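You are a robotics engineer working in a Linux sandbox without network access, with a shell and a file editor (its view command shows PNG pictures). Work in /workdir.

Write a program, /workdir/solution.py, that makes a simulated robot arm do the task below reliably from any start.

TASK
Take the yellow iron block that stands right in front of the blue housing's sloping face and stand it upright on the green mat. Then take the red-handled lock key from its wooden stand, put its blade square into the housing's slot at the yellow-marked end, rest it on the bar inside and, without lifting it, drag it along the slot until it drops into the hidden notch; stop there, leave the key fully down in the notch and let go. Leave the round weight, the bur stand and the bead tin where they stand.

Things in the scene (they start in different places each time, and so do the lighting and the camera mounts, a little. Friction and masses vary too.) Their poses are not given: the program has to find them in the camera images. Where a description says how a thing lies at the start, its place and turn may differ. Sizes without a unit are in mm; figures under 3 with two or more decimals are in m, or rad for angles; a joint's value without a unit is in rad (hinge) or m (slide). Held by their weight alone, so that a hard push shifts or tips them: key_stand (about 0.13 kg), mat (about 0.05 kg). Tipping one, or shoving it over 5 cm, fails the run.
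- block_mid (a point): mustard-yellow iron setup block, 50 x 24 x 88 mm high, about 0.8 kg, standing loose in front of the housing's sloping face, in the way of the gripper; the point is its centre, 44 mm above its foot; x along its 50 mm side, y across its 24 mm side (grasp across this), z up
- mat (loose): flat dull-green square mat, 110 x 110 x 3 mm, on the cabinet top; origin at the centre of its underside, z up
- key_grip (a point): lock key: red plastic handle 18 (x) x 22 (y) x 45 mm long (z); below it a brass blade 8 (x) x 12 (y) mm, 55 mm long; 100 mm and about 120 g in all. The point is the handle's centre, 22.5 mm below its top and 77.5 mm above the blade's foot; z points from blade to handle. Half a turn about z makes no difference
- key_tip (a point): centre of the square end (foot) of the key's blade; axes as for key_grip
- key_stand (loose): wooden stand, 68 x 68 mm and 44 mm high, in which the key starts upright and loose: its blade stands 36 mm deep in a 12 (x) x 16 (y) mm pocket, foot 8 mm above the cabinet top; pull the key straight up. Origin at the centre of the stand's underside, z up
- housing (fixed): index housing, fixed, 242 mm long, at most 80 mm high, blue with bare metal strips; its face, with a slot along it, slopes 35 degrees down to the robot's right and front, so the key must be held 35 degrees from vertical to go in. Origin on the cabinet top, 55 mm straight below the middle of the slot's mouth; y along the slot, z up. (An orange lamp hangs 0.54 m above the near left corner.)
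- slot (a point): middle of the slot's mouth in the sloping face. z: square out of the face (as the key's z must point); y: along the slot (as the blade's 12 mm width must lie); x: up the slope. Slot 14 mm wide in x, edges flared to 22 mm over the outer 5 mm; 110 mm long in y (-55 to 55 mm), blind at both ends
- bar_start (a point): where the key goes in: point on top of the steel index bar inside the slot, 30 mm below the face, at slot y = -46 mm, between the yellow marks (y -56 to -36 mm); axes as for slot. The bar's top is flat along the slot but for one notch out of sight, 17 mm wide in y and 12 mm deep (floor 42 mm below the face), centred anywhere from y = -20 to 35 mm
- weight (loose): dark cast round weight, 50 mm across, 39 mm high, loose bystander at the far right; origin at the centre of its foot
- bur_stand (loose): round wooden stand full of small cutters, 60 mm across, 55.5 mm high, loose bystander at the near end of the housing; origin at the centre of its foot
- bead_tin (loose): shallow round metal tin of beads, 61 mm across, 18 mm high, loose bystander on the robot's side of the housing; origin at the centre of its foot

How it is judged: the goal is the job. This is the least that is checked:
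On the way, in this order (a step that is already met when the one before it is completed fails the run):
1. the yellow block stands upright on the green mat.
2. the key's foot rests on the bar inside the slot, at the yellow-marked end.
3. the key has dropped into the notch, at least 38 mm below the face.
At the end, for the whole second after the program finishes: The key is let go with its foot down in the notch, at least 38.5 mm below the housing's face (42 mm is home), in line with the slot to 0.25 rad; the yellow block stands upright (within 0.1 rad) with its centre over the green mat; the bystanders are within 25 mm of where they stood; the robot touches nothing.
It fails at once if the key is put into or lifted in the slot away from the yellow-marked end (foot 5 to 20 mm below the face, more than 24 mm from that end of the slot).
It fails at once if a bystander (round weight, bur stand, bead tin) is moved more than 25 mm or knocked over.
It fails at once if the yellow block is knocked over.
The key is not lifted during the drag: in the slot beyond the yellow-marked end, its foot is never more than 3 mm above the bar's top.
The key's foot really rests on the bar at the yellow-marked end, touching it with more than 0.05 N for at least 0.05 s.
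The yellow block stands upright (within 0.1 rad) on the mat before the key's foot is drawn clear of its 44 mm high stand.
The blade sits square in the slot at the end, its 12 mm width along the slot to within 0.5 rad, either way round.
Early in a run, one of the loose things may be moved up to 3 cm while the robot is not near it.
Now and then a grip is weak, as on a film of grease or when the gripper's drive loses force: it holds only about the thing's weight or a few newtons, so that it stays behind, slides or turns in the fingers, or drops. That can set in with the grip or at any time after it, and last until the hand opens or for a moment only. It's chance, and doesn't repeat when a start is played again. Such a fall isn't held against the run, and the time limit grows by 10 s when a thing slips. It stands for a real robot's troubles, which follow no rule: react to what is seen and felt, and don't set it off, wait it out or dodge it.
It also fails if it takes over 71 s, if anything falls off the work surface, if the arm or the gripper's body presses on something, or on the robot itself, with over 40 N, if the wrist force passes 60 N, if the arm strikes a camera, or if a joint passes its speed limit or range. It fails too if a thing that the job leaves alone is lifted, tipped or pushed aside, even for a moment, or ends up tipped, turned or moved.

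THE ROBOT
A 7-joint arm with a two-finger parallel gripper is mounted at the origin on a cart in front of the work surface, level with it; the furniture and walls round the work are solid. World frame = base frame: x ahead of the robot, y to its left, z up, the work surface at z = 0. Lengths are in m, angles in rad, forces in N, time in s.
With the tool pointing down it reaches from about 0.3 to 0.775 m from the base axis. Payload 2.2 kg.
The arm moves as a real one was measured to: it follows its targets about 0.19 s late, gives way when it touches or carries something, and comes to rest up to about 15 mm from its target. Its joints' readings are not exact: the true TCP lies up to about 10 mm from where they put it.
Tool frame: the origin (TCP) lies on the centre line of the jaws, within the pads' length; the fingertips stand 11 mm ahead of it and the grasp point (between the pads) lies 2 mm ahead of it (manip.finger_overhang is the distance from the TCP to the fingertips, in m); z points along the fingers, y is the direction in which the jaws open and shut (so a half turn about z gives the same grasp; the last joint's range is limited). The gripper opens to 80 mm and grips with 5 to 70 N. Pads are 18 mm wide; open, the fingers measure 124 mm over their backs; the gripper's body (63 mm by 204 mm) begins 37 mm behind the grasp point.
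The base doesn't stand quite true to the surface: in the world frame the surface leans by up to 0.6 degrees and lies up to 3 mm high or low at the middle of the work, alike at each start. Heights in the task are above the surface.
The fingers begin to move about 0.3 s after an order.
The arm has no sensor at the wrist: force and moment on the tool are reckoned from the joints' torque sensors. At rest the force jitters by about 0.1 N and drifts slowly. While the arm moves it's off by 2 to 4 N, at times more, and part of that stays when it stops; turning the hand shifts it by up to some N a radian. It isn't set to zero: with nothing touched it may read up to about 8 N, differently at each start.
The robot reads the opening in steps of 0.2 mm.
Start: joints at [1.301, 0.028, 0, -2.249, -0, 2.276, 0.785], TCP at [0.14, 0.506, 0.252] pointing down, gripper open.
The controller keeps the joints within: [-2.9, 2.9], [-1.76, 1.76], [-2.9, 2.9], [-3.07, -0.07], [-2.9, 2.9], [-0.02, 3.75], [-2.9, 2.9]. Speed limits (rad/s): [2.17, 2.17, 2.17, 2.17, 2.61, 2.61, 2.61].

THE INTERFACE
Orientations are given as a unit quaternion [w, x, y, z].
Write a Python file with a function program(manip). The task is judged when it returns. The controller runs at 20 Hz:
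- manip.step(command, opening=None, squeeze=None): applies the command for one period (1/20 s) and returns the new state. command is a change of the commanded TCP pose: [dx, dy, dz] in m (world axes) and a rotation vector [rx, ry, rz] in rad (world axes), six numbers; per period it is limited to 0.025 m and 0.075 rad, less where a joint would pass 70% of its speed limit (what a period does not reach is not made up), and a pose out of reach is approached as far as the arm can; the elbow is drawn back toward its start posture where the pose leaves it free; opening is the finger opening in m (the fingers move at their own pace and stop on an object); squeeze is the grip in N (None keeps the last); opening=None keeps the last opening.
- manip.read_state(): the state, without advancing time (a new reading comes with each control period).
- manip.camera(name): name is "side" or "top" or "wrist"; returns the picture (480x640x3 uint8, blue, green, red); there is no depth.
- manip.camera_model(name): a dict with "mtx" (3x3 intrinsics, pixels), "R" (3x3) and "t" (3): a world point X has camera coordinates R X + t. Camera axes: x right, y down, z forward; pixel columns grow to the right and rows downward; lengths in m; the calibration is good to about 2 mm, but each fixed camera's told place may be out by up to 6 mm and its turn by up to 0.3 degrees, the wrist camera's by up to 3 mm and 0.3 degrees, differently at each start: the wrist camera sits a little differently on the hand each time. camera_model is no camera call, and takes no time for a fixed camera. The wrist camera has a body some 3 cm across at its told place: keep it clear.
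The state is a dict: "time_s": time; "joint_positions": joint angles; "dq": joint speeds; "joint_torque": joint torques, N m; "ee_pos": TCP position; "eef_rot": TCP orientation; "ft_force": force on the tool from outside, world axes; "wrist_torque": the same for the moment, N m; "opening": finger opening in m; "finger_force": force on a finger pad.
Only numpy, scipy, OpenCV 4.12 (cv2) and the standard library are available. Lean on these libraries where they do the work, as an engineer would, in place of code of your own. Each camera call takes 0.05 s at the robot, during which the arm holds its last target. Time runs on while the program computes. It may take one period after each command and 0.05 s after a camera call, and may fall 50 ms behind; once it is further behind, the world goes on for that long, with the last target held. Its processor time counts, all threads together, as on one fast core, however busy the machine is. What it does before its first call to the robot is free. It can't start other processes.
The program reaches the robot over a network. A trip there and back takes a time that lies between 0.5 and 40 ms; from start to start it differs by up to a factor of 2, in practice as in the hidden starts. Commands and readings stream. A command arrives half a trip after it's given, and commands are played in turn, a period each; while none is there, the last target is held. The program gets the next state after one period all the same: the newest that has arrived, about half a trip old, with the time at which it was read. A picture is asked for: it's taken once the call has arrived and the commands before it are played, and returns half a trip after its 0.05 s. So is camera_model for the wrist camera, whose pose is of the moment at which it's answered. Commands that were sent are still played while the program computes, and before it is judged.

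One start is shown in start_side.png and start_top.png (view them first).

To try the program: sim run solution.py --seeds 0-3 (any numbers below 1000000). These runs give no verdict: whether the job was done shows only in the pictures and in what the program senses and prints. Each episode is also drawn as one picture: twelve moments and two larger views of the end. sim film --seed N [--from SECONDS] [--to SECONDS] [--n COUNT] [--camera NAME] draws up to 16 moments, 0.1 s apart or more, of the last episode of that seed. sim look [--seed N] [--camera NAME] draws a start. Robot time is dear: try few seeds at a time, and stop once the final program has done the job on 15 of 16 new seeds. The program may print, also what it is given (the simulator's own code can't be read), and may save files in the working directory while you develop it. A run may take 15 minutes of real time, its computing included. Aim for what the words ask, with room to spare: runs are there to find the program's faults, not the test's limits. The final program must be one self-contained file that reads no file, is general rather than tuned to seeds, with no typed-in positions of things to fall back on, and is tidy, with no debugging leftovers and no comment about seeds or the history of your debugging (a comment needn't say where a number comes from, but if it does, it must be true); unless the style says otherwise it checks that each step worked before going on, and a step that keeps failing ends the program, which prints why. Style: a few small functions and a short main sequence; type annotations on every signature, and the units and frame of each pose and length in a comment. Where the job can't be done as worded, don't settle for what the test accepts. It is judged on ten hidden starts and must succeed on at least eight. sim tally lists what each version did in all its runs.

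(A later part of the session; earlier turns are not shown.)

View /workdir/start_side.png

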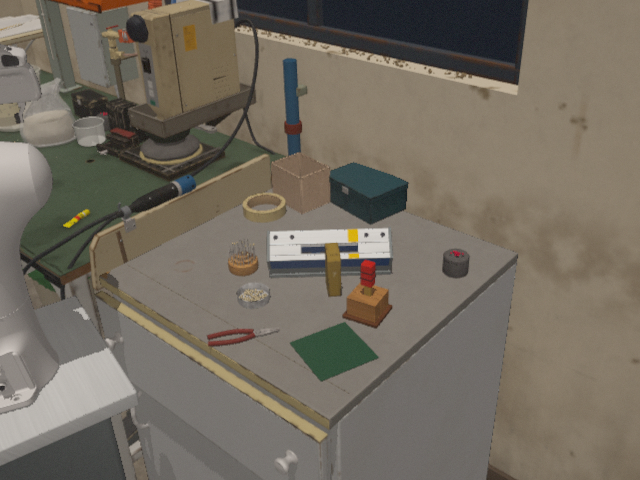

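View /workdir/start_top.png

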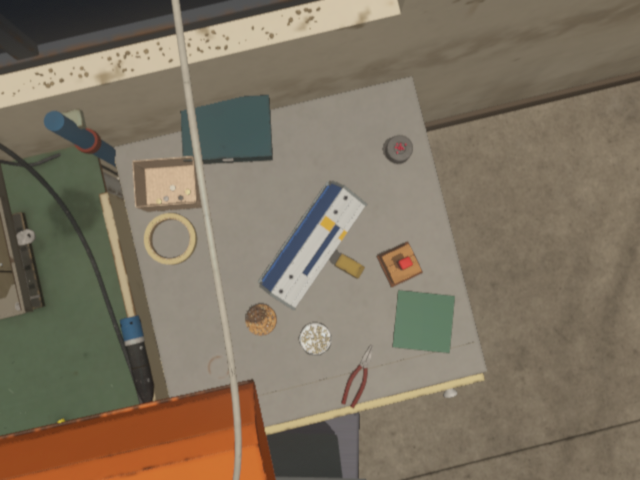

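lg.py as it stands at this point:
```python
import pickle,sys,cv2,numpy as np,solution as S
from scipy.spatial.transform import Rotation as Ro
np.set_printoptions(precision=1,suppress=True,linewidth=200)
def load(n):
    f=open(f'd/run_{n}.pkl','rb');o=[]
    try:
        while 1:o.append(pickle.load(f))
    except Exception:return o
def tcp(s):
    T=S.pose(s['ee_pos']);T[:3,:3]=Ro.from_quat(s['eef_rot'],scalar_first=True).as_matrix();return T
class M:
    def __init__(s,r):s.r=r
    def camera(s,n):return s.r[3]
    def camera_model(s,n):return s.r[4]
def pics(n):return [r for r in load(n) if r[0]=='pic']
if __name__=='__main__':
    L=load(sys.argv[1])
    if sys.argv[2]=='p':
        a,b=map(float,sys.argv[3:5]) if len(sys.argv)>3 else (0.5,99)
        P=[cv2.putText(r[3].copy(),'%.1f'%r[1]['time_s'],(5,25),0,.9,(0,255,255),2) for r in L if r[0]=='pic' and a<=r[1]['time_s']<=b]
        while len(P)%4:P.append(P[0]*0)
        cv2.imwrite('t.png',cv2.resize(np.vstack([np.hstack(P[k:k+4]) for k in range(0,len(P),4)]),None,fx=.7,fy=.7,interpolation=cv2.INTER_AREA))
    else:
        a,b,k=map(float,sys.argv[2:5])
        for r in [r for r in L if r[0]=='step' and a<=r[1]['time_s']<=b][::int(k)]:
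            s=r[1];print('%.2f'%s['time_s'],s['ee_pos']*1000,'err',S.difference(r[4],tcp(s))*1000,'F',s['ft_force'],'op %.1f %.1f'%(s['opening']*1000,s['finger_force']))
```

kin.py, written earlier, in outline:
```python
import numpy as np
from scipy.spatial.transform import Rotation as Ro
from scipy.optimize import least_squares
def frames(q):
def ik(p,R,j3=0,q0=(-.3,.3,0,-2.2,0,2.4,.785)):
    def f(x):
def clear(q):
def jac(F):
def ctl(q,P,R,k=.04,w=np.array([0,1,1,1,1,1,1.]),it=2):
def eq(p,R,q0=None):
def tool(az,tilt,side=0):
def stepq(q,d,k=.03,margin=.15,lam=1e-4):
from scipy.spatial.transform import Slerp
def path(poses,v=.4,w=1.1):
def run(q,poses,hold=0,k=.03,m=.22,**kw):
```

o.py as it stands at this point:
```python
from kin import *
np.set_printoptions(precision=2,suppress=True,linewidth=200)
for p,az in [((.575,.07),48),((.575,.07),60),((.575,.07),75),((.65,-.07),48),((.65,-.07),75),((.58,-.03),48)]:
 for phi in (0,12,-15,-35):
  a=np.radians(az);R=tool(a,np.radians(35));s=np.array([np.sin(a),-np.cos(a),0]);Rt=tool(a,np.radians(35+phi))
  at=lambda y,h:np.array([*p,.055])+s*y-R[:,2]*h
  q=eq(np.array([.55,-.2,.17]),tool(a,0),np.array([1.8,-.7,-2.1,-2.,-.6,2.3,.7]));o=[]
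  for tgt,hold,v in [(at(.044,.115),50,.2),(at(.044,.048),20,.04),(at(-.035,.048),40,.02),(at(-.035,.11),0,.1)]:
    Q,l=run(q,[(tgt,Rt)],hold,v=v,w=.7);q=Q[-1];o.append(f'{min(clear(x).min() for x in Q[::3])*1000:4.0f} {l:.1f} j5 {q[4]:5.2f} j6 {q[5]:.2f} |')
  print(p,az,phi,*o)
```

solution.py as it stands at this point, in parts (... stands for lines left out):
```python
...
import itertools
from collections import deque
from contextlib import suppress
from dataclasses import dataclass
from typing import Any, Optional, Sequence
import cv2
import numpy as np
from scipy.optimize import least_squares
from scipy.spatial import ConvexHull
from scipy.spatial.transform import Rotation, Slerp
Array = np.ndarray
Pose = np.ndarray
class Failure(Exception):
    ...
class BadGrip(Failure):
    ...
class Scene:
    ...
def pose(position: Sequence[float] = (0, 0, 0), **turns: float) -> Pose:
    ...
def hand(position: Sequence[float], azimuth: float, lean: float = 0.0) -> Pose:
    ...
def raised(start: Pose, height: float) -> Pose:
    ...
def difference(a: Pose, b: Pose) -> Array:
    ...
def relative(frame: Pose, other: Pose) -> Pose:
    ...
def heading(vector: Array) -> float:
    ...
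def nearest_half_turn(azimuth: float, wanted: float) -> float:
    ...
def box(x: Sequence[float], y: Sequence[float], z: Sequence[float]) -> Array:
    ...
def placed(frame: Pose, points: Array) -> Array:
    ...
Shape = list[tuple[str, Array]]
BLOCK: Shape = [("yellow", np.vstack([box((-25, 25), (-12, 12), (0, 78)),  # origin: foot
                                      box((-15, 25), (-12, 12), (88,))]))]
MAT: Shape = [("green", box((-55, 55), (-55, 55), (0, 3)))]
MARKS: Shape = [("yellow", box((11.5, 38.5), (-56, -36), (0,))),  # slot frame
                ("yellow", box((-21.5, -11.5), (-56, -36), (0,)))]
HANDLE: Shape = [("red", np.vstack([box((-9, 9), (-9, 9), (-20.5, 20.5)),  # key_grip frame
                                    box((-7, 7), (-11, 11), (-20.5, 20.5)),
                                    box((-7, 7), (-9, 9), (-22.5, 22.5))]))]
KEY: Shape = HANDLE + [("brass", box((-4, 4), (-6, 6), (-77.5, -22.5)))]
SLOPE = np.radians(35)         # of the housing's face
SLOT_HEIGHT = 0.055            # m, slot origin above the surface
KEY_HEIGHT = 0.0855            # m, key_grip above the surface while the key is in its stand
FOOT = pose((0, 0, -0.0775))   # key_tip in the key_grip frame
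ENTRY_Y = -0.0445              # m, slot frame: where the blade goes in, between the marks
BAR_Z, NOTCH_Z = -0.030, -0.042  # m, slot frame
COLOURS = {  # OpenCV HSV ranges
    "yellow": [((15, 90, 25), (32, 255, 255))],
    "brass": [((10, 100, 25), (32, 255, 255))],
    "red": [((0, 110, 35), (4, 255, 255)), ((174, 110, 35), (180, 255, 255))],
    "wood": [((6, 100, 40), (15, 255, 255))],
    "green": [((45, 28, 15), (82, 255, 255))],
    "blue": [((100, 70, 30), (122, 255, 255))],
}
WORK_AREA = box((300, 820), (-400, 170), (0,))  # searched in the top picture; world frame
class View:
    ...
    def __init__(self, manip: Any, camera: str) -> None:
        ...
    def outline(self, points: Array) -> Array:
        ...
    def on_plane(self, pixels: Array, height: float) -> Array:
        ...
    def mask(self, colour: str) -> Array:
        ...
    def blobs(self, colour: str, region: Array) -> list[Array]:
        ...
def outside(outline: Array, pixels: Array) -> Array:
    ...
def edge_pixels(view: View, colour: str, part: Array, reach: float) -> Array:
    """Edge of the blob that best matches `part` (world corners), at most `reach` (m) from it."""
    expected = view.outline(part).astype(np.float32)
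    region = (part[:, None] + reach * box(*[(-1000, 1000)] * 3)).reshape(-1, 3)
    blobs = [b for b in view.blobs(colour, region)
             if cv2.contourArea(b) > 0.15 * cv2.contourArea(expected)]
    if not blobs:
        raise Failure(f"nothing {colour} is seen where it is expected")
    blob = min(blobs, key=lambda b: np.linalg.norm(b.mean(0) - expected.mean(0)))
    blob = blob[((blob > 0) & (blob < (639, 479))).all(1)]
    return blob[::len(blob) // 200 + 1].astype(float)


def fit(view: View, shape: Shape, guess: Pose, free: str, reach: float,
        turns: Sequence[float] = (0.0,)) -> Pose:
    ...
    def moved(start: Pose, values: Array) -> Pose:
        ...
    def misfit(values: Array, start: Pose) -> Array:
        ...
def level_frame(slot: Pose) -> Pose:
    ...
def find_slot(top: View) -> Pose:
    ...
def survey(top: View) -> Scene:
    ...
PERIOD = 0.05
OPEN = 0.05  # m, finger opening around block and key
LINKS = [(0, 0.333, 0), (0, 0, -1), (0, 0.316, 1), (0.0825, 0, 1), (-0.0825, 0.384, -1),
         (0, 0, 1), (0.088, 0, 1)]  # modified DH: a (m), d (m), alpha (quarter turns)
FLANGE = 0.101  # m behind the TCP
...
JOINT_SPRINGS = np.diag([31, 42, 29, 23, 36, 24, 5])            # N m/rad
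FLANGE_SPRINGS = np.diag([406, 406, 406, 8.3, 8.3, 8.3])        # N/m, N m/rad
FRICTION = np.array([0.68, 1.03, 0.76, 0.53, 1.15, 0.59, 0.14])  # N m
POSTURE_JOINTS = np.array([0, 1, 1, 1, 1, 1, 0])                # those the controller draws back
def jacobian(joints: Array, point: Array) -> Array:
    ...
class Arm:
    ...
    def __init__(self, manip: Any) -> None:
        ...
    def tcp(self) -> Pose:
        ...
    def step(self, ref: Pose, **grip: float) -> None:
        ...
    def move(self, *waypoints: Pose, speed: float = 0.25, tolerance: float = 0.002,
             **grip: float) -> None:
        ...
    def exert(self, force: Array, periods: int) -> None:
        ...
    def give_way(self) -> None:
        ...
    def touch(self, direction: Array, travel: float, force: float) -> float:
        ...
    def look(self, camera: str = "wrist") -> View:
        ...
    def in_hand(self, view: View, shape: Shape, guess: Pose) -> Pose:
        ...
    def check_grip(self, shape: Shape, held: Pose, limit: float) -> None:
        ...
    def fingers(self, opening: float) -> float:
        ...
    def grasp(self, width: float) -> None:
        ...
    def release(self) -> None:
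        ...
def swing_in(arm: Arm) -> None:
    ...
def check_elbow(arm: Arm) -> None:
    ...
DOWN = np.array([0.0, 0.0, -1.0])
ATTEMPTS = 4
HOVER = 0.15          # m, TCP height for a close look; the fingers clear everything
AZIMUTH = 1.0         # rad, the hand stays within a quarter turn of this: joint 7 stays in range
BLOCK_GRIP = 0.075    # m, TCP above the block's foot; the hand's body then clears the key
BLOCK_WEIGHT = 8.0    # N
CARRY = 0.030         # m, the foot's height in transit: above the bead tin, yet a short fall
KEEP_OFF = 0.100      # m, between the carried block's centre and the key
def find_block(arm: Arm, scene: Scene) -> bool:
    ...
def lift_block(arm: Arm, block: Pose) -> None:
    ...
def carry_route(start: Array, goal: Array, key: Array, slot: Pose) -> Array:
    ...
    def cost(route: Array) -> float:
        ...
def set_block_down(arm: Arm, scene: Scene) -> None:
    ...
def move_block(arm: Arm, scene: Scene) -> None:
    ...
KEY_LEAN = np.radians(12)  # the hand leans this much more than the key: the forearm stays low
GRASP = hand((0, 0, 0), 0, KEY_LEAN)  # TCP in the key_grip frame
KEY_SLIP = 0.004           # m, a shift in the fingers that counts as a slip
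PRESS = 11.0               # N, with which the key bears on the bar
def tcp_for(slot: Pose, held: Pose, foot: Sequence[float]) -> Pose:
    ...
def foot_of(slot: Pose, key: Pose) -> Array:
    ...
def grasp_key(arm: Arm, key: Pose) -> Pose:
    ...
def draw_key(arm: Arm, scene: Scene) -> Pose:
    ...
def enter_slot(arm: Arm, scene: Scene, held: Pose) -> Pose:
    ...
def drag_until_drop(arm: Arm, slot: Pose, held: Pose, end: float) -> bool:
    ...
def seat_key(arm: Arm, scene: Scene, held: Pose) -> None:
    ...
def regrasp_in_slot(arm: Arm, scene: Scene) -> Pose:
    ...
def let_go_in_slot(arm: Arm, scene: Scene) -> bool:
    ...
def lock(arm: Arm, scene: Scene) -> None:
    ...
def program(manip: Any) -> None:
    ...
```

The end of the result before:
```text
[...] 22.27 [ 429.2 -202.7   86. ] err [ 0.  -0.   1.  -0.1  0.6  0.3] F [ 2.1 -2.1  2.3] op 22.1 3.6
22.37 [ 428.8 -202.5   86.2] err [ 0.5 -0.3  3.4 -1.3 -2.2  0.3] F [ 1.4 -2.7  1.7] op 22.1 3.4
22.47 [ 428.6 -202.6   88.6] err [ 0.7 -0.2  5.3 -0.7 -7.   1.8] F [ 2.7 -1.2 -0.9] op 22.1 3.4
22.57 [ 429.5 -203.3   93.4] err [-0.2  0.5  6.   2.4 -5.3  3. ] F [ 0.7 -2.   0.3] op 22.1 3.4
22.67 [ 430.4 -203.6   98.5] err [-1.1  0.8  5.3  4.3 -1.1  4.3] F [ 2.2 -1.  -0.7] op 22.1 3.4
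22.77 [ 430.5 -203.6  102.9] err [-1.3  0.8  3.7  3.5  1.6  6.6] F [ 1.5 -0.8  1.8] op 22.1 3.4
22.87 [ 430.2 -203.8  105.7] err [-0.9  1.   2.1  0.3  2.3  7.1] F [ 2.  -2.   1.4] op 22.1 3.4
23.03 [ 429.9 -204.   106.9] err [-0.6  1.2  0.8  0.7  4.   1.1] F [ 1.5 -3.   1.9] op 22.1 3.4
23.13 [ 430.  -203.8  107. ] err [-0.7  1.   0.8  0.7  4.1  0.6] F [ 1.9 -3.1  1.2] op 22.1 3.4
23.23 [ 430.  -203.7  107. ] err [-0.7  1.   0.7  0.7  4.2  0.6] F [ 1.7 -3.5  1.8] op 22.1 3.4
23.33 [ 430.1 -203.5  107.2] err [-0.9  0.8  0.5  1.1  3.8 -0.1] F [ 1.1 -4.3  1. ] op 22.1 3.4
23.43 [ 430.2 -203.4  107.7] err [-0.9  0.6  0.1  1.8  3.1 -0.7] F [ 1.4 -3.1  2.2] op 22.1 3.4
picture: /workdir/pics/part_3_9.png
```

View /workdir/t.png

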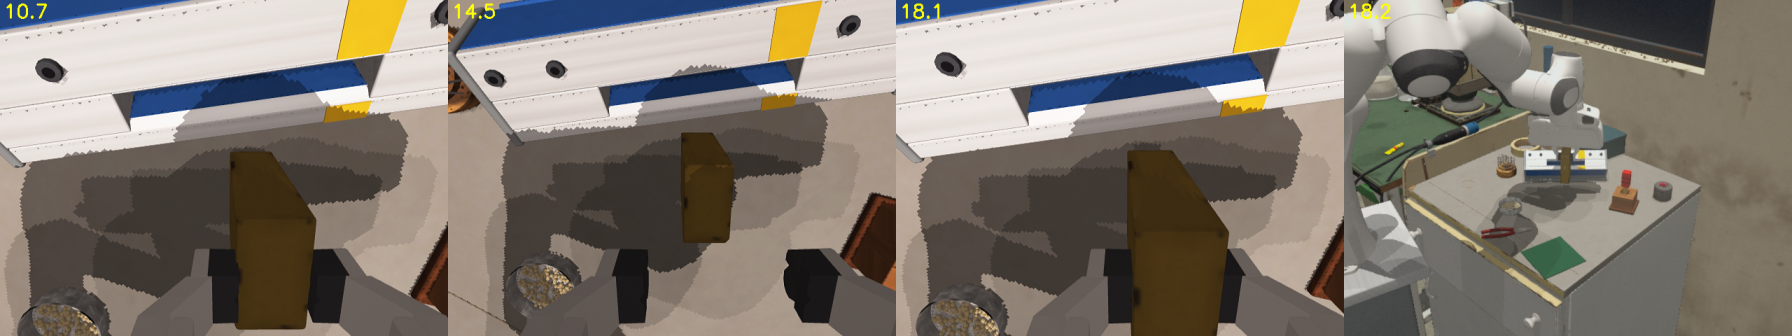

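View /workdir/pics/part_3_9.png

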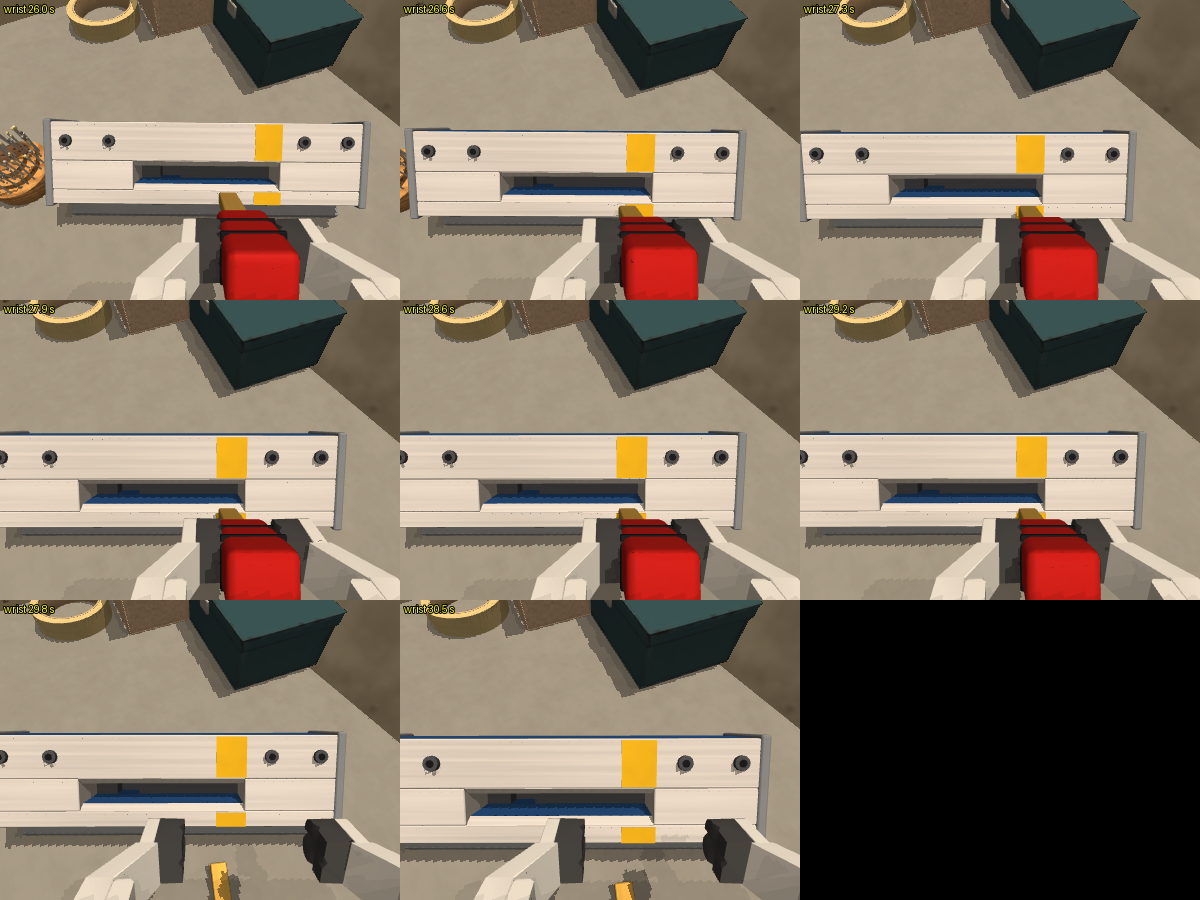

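```bash
cd /workdir; python3 - <<'E'
s=open('solution.py').read()
s=s.replace("blob = blob[((blob > 0) & (blob < (639, 479))).all(1)]","blob = blob[((blob > 0) & (blob < (639, 450))).all(1)]  # the hand may cover the last rows")
open('solution.py','w').write(s)
E
cat > ev.py <<'E'
from lg import *
import glob
f=lambda T:np.r_[T[:3,3]*1000,Ro.from_matrix(T[:3,:3]).as_euler('ZYX',degrees=True)[1]]
class A(S.Arm):
    def __init__(s):pass
for n in sys.argv[1:]:
    L=load(n);P=[r for r in L if r[0]=='pic' and r[2]=='wrist'];a=A();a.mount=S.View(M(P[0]),'wrist').world@tcp(P[0][1]);print(n)
    for r in P:
        op=r[1]['opening'];v=S.View(M(r),'wrist');o=[]
        if .0235<op<.025:
            for g in (S.pose((0,0,.075),x=np.pi),S.pose((0,0,.075),x=np.pi,z=np.pi))[:1]:
                try:o.append(f(a.in_hand(v,S.BLOCK,g)))
                except S.Failure as e:o.append(e)
        elif .021<op<.0235:
            for sh in (S.HANDLE,S.KEY)[:1+(tcp(r[1])[2,2]>-.9)]:
                try:h=a.in_hand(v,sh,np.linalg.inv(S.GRASP));o+=[f(h),f(h@S.FOOT)[:3]]
                except S.Failure as e:o.append(e)
        if o:print('  %.1f'%r[1]['time_s'],*o)
E
python3 ev.py 04737 04357 04543 07839 07007 04828 04365 05801 03618
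```

```text
04737
  10.5 [-0.  -0.2 76.3  0.1]
  23.4 [ -0.4   0.9   1.4 -12.2] [-16.9   0.9  77.1]
  24.2 [ -0.5   0.9   1.4 -12.2] [-16.9   0.9  77.2]
  28.4 [ -0.8   1.    1.7 -12.1] [-17.1   1.   77.5] [  1.4  -0.5  -1.7 -12.2] [-15.   -0.5  74. ]
  32.1 [ -0.8   1.    1.6 -12.1] [-17.    1.   77.4] [  1.1   0.4   0.6 -15.9] [-20.2   0.4  75.2]
  35.9 [ -0.7   1.    1.5 -12.1] [-17.    1.   77.3] [  1.7   0.5   1.1 -18.4] [-22.7   0.5  74.6]
04357
  10.7 [ 1.7 -0.6 74.5 -0.1]
  18.1 [ 1.1 -1.5 71.7 -0.6]
  30.3 [ -1.8   1.    2.1 -11.9] [-17.8   1.   77.9]
  31.1 [ -2.    1.1   2.4 -11.8] [-17.8   1.1  78.2]
  35.1 [ -2.3   1.2   2.7 -11.6] [-17.8   1.2  78.6] [ -0.3  -0.1  -0.4 -11.8] [-16.1  -0.1  75.5]
  38.1 [ -2.2   1.2   2.6 -11.5] [-17.7   1.2  78.6] the red thing does not have the expected outline
  40.7 [ -2.3   1.3   2.7 -11.5] [-17.8   1.3  78.7] [ -0.3  -0.1  -0.3 -11.8] [-16.1  -0.1  75.5]
  43.9 [ -2.2   1.2   2.6 -11.5] [-17.7   1.2  78.6] the red thing does not have the expected outline
  46.4 [ -2.4   1.3   2.8 -11.5] [-17.8   1.3  78.7] [ -0.3  -0.1  -0.4 -11.8] [-16.1  -0.1  75.5]
  49.5 [ -2.3   1.3   2.8 -11.5] [-17.8   1.3  78.7] the red thing does not have the expected outline
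  52.0 [ -2.4   1.3   2.8 -11.5] [-17.8   1.3  78.8] [ -0.3  -0.1  -0.4 -11.8] [-16.1  -0.1  75.5]
  55.0 [ -2.4   1.3   2.8 -11.5] [-17.8   1.3  78.7] the red thing does not have the expected outline
04543
  10.6 [ 1.  -0.2 74.   0. ]
  17.9 [ 1.4 -0.8 71.7 -0.3]
  25.2 [ 1.5 -0.8 72.2 -0.2]
  32.5 [ 1.5 -0.9 72.1 -0.3]
07839
  10.3 [ 0.9 -0.2 73.3 -0.5]
  22.1 [ -1.8   2.2   2.4 -11.5] [-17.2   2.2  78.3]
  23.0 [-8.1  1.9 22.6 -9.7] [-21.2   1.9  99. ]
  30.8 [ -2.3   2.2   2.6 -11.4] [-17.6   2.2  78.6]
  31.6 [ -2.2   2.1   2.5 -11.5] [-17.7   2.1  78.5]
  35.4 [ -1.4   1.6   1.5 -11.9] [-17.3   1.6  77.3] [  0.5   0.4  -1.2 -12.3] [-16.1   0.4  74.5]
  39.5 [ -1.3   1.5   1.3 -12.1] [-17.5   1.5  77.1] [  0.2   1.1   0.7 -15.7] [-20.7   1.1  75.3]
  44.0 [ -2.4   2.2   2.8 -11.4] [-17.7   2.2  78.8] the red thing does not have the expected outline
07007
  10.7 [-2.2 -1.9 86.2 -0.4]
  18.1 [ 1.5 -1.3 74.7  0.3]
  30.6 [ -0.1  -0.5   0.7 -11.7] [-15.8  -0.5  76.6]
  31.7 [ -0.1  -0.5   0.8 -11.8] [-15.9  -0.5  76.6]
  34.7 [ -0.1  -0.5   0.6 -11.9] [-16.1  -0.5  76.4] [ -0.4  -0.3   0.9 -11.7] [-16.1  -0.3  76.8]
  38.2 [ -0.2  -0.5   0.6 -11.9] [-16.2  -0.5  76.4] [  0.9  -0.2   1.6 -17. ] [-21.8  -0.2  75.7]
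  43.7 [ -0.4  -0.3   0.9 -11.7] [-16.1  -0.3  76.8] [  0.7   0.1   2.3 -17.5] [-22.6   0.1  76.2]
04828
  10.8 [-0.1 -0.7 78.3  0.7]
  22.4 [ -0.   -0.7   1.3 -11.9] [-16.1  -0.7  77.1]
  23.5 [ -0.2  -0.7   1.5 -12. ] [-16.2  -0.7  77.3]
  27.0 [ -0.1  -0.7   1.4 -11.8] [-16.   -0.7  77.3] [ -0.3  -0.6   1.7 -12. ] [-16.4  -0.6  77.5]
  30.7 [ -0.2  -0.7   1.4 -11.8] [-16.   -0.7  77.3] [  0.7  -0.5   2.2 -15.9] [-20.5  -0.5  76.7]
  34.5 [ -0.1  -0.7   1.3 -11.9] [-16.   -0.7  77.2] [  0.4   0.1   4.  -17.9] [-23.4   0.1  77.7]
04365
  10.7 [ 0.3 -0.2 72.8 -0.6]
  21.5 [ -1.7   2.2   1.3 -11.9] [-17.6   2.2  77.1]
  22.3 [ -1.8   2.3   1.6 -11.8] [-17.6   2.3  77.4]
  25.9 [ -2.8   2.5   3.1 -11.2] [-17.8   2.5  79.1] [ -0.9   1.3   0.4 -11.8] [-16.8   1.3  76.3]
  28.6 [ -6.7   3.3   4.1 -20.1] [-33.4   3.3  76.9] [ -5.7   2.7   2.7 -20.4] [-32.7   2.7  75.3]
05801
  10.5 [-0.3 -1.3 79.3  1.1]
  22.3 [ -1.4  -1.5   1.8 -11.8] [-17.2  -1.5  77.7]
  23.2 [ -1.3  -1.5   1.8 -11.9] [-17.3  -1.5  77.6]
  26.6 [ -1.3  -1.6   1.7 -12. ] [-17.4  -1.6  77.5] [ -3.5  -0.4   4.7 -11.4] [-18.8  -0.4  80.7]
  30.1 [ -1.5  -1.5   1.8 -11.9] [-17.5  -1.5  77.6] [ -0.2  -1.5   2.4 -16.9] [-22.8  -1.5  76.5]
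  33.1 [ -1.4  -1.5   1.8 -12.1] [-17.7  -1.5  77.6] the red thing does not have the expected outline
03618
  10.6 [ 0.1 -0.1 75.4  0.4]
  23.9 [ -0.7   1.    1.3 -12.2] [-17.1   1.   77.1]
  24.8 [ -0.6   1.    1.4 -12.2] [-17.    1.   77.1]
  29.1 [ -1.    1.1   1.6 -12.1] [-17.3   1.1  77.3] [  0.2   0.3  -0.3 -12.4] [-16.4   0.3  75.4]
  33.1 [ -1.    1.1   1.6 -12.3] [-17.5   1.1  77.3] [  0.6   1.    1.9 -17.6] [-22.9   1.   75.8]
  38.0 [ -0.6   0.9   0.9 -12.2] [-17.    0.9  76.6] nothing brass is seen where it is expected
```

```bash
cd /workdir; cat > o.py <<'E'
from kin import *
from multiprocessing import Pool
import itertools
np.set_printoptions(precision=2,suppress=True,linewidth=200)
def ev(a):
    k,az,via,dw=a;q=eq(np.array([.58,-.15,.15]),tool(1,0),np.array([1.8,-.7,-2.1,-2.,-.6,2.3,.7]));c=[];L=.14
    def go(ps,hold=0,v=.25):
        nonlocal q
        Q,l=run(q,ps,hold,v=v,w=.9);q=Q[-1];c.append(min(clear(x).min() for x in Q[::4]));return l
    P=lambda z:np.array([*k,z])
    for i in range(dw):
        go([(P(.15),tool(1,L))],8);go([(P(.13),tool(az,L))],12,.1);go([(P(.085),tool(az,L))],45,.08)
    go([(P(.19),tool(az,L))],0,.12);q1=q.copy();c1=min(c)
    ps=[(np.array([.53,-.03,.17]),tool(.87,.75)),(np.array([.55,0,.13]),tool(.87,.75))]
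    if via:ps=[(np.array(via),tool(1,.65))]+ps
    l=go(ps,40)
    return a,round(c1*1000),q1[:3],round(c[-1]*1000),q[:3],round(l,2)
with Pool(4) as p:
    for r in p.map(ev,list(itertools.product([(.37,-.22),(.42,-.17),(.38,-.28),(.48,-.13)],[-.5,1,2.5],[None,(.5,-.26,.18)],[1,3]))):print(*r)
E
OMP_NUM_THREADS=1 python3 o.py
```

```text
((0.37, -0.22), -0.5, None, 1) 21 [ 0.64 -0.42 -1.27] 52 [ 1.82 -0.81 -2.  ] 0.71
((0.37, -0.22), -0.5, None, 3) 21 [ 0.64 -0.42 -1.27] 52 [ 1.82 -0.81 -2.  ] 0.71
((0.37, -0.22), -0.5, (0.5, -0.26, 0.18), 1) 21 [ 0.64 -0.42 -1.27] 81 [ 1.83 -0.79 -1.99] 0.73
((0.37, -0.22), -0.5, (0.5, -0.26, 0.18), 3) 21 [ 0.64 -0.42 -1.27] 81 [ 1.83 -0.79 -1.99] 0.73
((0.37, -0.22), 1, None, 1) 75 [ 0.68 -0.37 -1.31] 42 [ 1.85 -0.77 -1.97] 0.75
((0.37, -0.22), 1, None, 3) 73 [ 0.68 -0.37 -1.3 ] 41 [ 1.85 -0.76 -1.97] 0.77
((0.37, -0.22), 1, (0.5, -0.26, 0.18), 1) 75 [ 0.68 -0.37 -1.31] 70 [ 1.84 -0.77 -1.98] 1.0
((0.37, -0.22), 1, (0.5, -0.26, 0.18), 3) 73 [ 0.68 -0.37 -1.3 ] 68 [ 1.84 -0.77 -1.98] 1.0
((0.37, -0.22), 2.5, None, 1) 70 [ 0.88 -0.37 -1.44] 49 [ 1.86 -0.75 -1.97] 0.7
((0.37, -0.22), 2.5, None, 3) 45 [ 0.88 -0.36 -1.44] 49 [ 1.86 -0.75 -1.97] 0.7
((0.37, -0.22), 2.5, (0.5, -0.26, 0.18), 1) 70 [ 0.88 -0.37 -1.44] 61 [ 1.85 -0.77 -1.98] 0.72
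((0.37, -0.22), 2.5, (0.5, -0.26, 0.18), 3) 45 [ 0.88 -0.36 -1.44] 60 [ 1.85 -0.77 -1.98] 0.72
((0.42, -0.17), -0.5, None, 1) 20 [ 0.96 -0.42 -1.41] 48 [ 1.81 -0.82 -2.01] 0.7
((0.42, -0.17), -0.5, None, 3) 20 [ 0.96 -0.42 -1.41] 48 [ 1.81 -0.82 -2.01] 0.7
((0.42, -0.17), -0.5, (0.5, -0.26, 0.18), 1) 20 [ 0.96 -0.42 -1.41] 57 [ 1.83 -0.8  -1.99] 0.73
((0.42, -0.17), -0.5, (0.5, -0.26, 0.18), 3) 20 [ 0.96 -0.42 -1.41] 57 [ 1.83 -0.8  -1.99] 0.73
((0.42, -0.17), 1, None, 1) 52 [ 1.   -0.4  -1.46] 41 [ 1.84 -0.78 -1.98] 0.72
((0.42, -0.17), 1, None, 3) 50 [ 1.   -0.39 -1.46] 40 [ 1.84 -0.78 -1.98] 0.72
((0.42, -0.17), 1, (0.5, -0.26, 0.18), 1) 52 [ 1.   -0.4  -1.46] 47 [ 1.84 -0.78 -1.98] 0.71
((0.42, -0.17), 1, (0.5, -0.26, 0.18), 3) 50 [ 1.   -0.39 -1.46] 46 [ 1.84 -0.78 -1.98] 0.72
((0.42, -0.17), 2.5, None, 1) 52 [ 1.19 -0.42 -1.59] 46 [ 1.85 -0.76 -1.97] 0.71
((0.42, -0.17), 2.5, None, 3) 37 [ 1.19 -0.42 -1.59] 46 [ 1.85 -0.76 -1.97] 0.71
((0.42, -0.17), 2.5, (0.5, -0.26, 0.18), 1) 52 [ 1.19 -0.42 -1.59] 48 [ 1.85 -0.77 -1.98] 0.72
((0.42, -0.17), 2.5, (0.5, -0.26, 0.18), 3) 37 [ 1.19 -0.42 -1.59] 48 [ 1.85 -0.77 -1.98] 0.72
((0.38, -0.28), -0.5, None, 1) 94 [ 0.82 -0.44 -1.53] 93 [ 1.81 -0.82 -2.01] 0.71
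((0.38, -0.28), -0.5, None, 3) 94 [ 0.82 -0.44 -1.53] 93 [ 1.81 -0.82 -2.01] 0.71
((0.38, -0.28), -0.5, (0.5, -0.26, 0.18), 1) 94 [ 0.82 -0.44 -1.53] 94 [ 1.83 -0.8  -1.99] 0.73
((0.38, -0.28), -0.5, (0.5, -0.26, 0.18), 3) 94 [ 0.82 -0.44 -1.53] 94 [ 1.83 -0.8  -1.99] 0.73
((0.38, -0.28), 1, None, 1) 109 [ 0.91 -0.45 -1.6 ] 77 [ 1.84 -0.78 -1.98] 0.72
((0.38, -0.28), 1, None, 3) 109 [ 0.91 -0.44 -1.6 ] 77 [ 1.84 -0.78 -1.98] 0.72
((0.38, -0.28), 1, (0.5, -0.26, 0.18), 1) 109 [ 0.91 -0.45 -1.6 ] 82 [ 1.84 -0.78 -1.98] 0.71
((0.38, -0.28), 1, (0.5, -0.26, 0.18), 3) 109 [ 0.91 -0.44 -1.6 ] 82 [ 1.84 -0.78 -1.98] 0.71
((0.38, -0.28), 2.5, None, 1) 109 [ 1.07 -0.47 -1.69] 70 [ 1.85 -0.76 -1.97] 0.71
((0.38, -0.28), 2.5, None, 3) 109 [ 1.07 -0.47 -1.69] 70 [ 1.85 -0.76 -1.97] 0.71
((0.38, -0.28), 2.5, (0.5, -0.26, 0.18), 1) 109 [ 1.07 -0.47 -1.69] 77 [ 1.85 -0.77 -1.98] 0.72
((0.38, -0.28), 2.5, (0.5, -0.26, 0.18), 3) 109 [ 1.07 -0.47 -1.69] 77 [ 1.85 -0.77 -1.98] 0.72
((0.48, -0.13), -0.5, None, 1) 38 [ 1.36 -0.48 -1.65] 45 [ 1.8  -0.85 -2.03] 0.68
((0.48, -0.13), -0.5, None, 3) 38 [ 1.36 -0.48 -1.65] 45 [ 1.8  -0.85 -2.03] 0.68
((0.48, -0.13), -0.5, (0.5, -0.26, 0.18), 1) 38 [ 1.36 -0.48 -1.65] 46 [ 1.82 -0.8  -2.  ] 0.72
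((0.48, -0.13), -0.5, (0.5, -0.26, 0.18), 3) 38 [ 1.36 -0.48 -1.65] 46 [ 1.82 -0.8  -2.  ] 0.72
((0.48, -0.13), 1, None, 1) 54 [ 1.38 -0.5  -1.69] 50 [ 1.82 -0.8  -2.  ] 0.7
((0.48, -0.13), 1, None, 3) 53 [ 1.38 -0.5  -1.69] 49 [ 1.82 -0.8  -2.  ] 0.7
((0.48, -0.13), 1, (0.5, -0.26, 0.18), 1) 54 [ 1.38 -0.5  -1.69] 52 [ 1.83 -0.79 -1.99] 0.71
((0.48, -0.13), 1, (0.5, -0.26, 0.18), 3) 53 [ 1.38 -0.5  -1.69] 51 [ 1.83 -0.79 -1.99] 0.71
((0.48, -0.13), 2.5, None, 1) 60 [ 1.53 -0.55 -1.77] 58 [ 1.85 -0.77 -1.98] 0.72
((0.48, -0.13), 2.5, None, 3) 47 [ 1.53 -0.54 -1.77] 57 [ 1.85 -0.77 -1.98] 0.72
((0.48, -0.13), 2.5, (0.5, -0.26, 0.18), 1) 60 [ 1.53 -0.55 -1.77] 58 [ 1.85 -0.77 -1.98] 0.72
((0.48, -0.13), 2.5, (0.5, -0.26, 0.18), 3) 47 [ 1.53 -0.54 -1.77] 58 [ 1.85 -0.77 -1.98] 0.72
```

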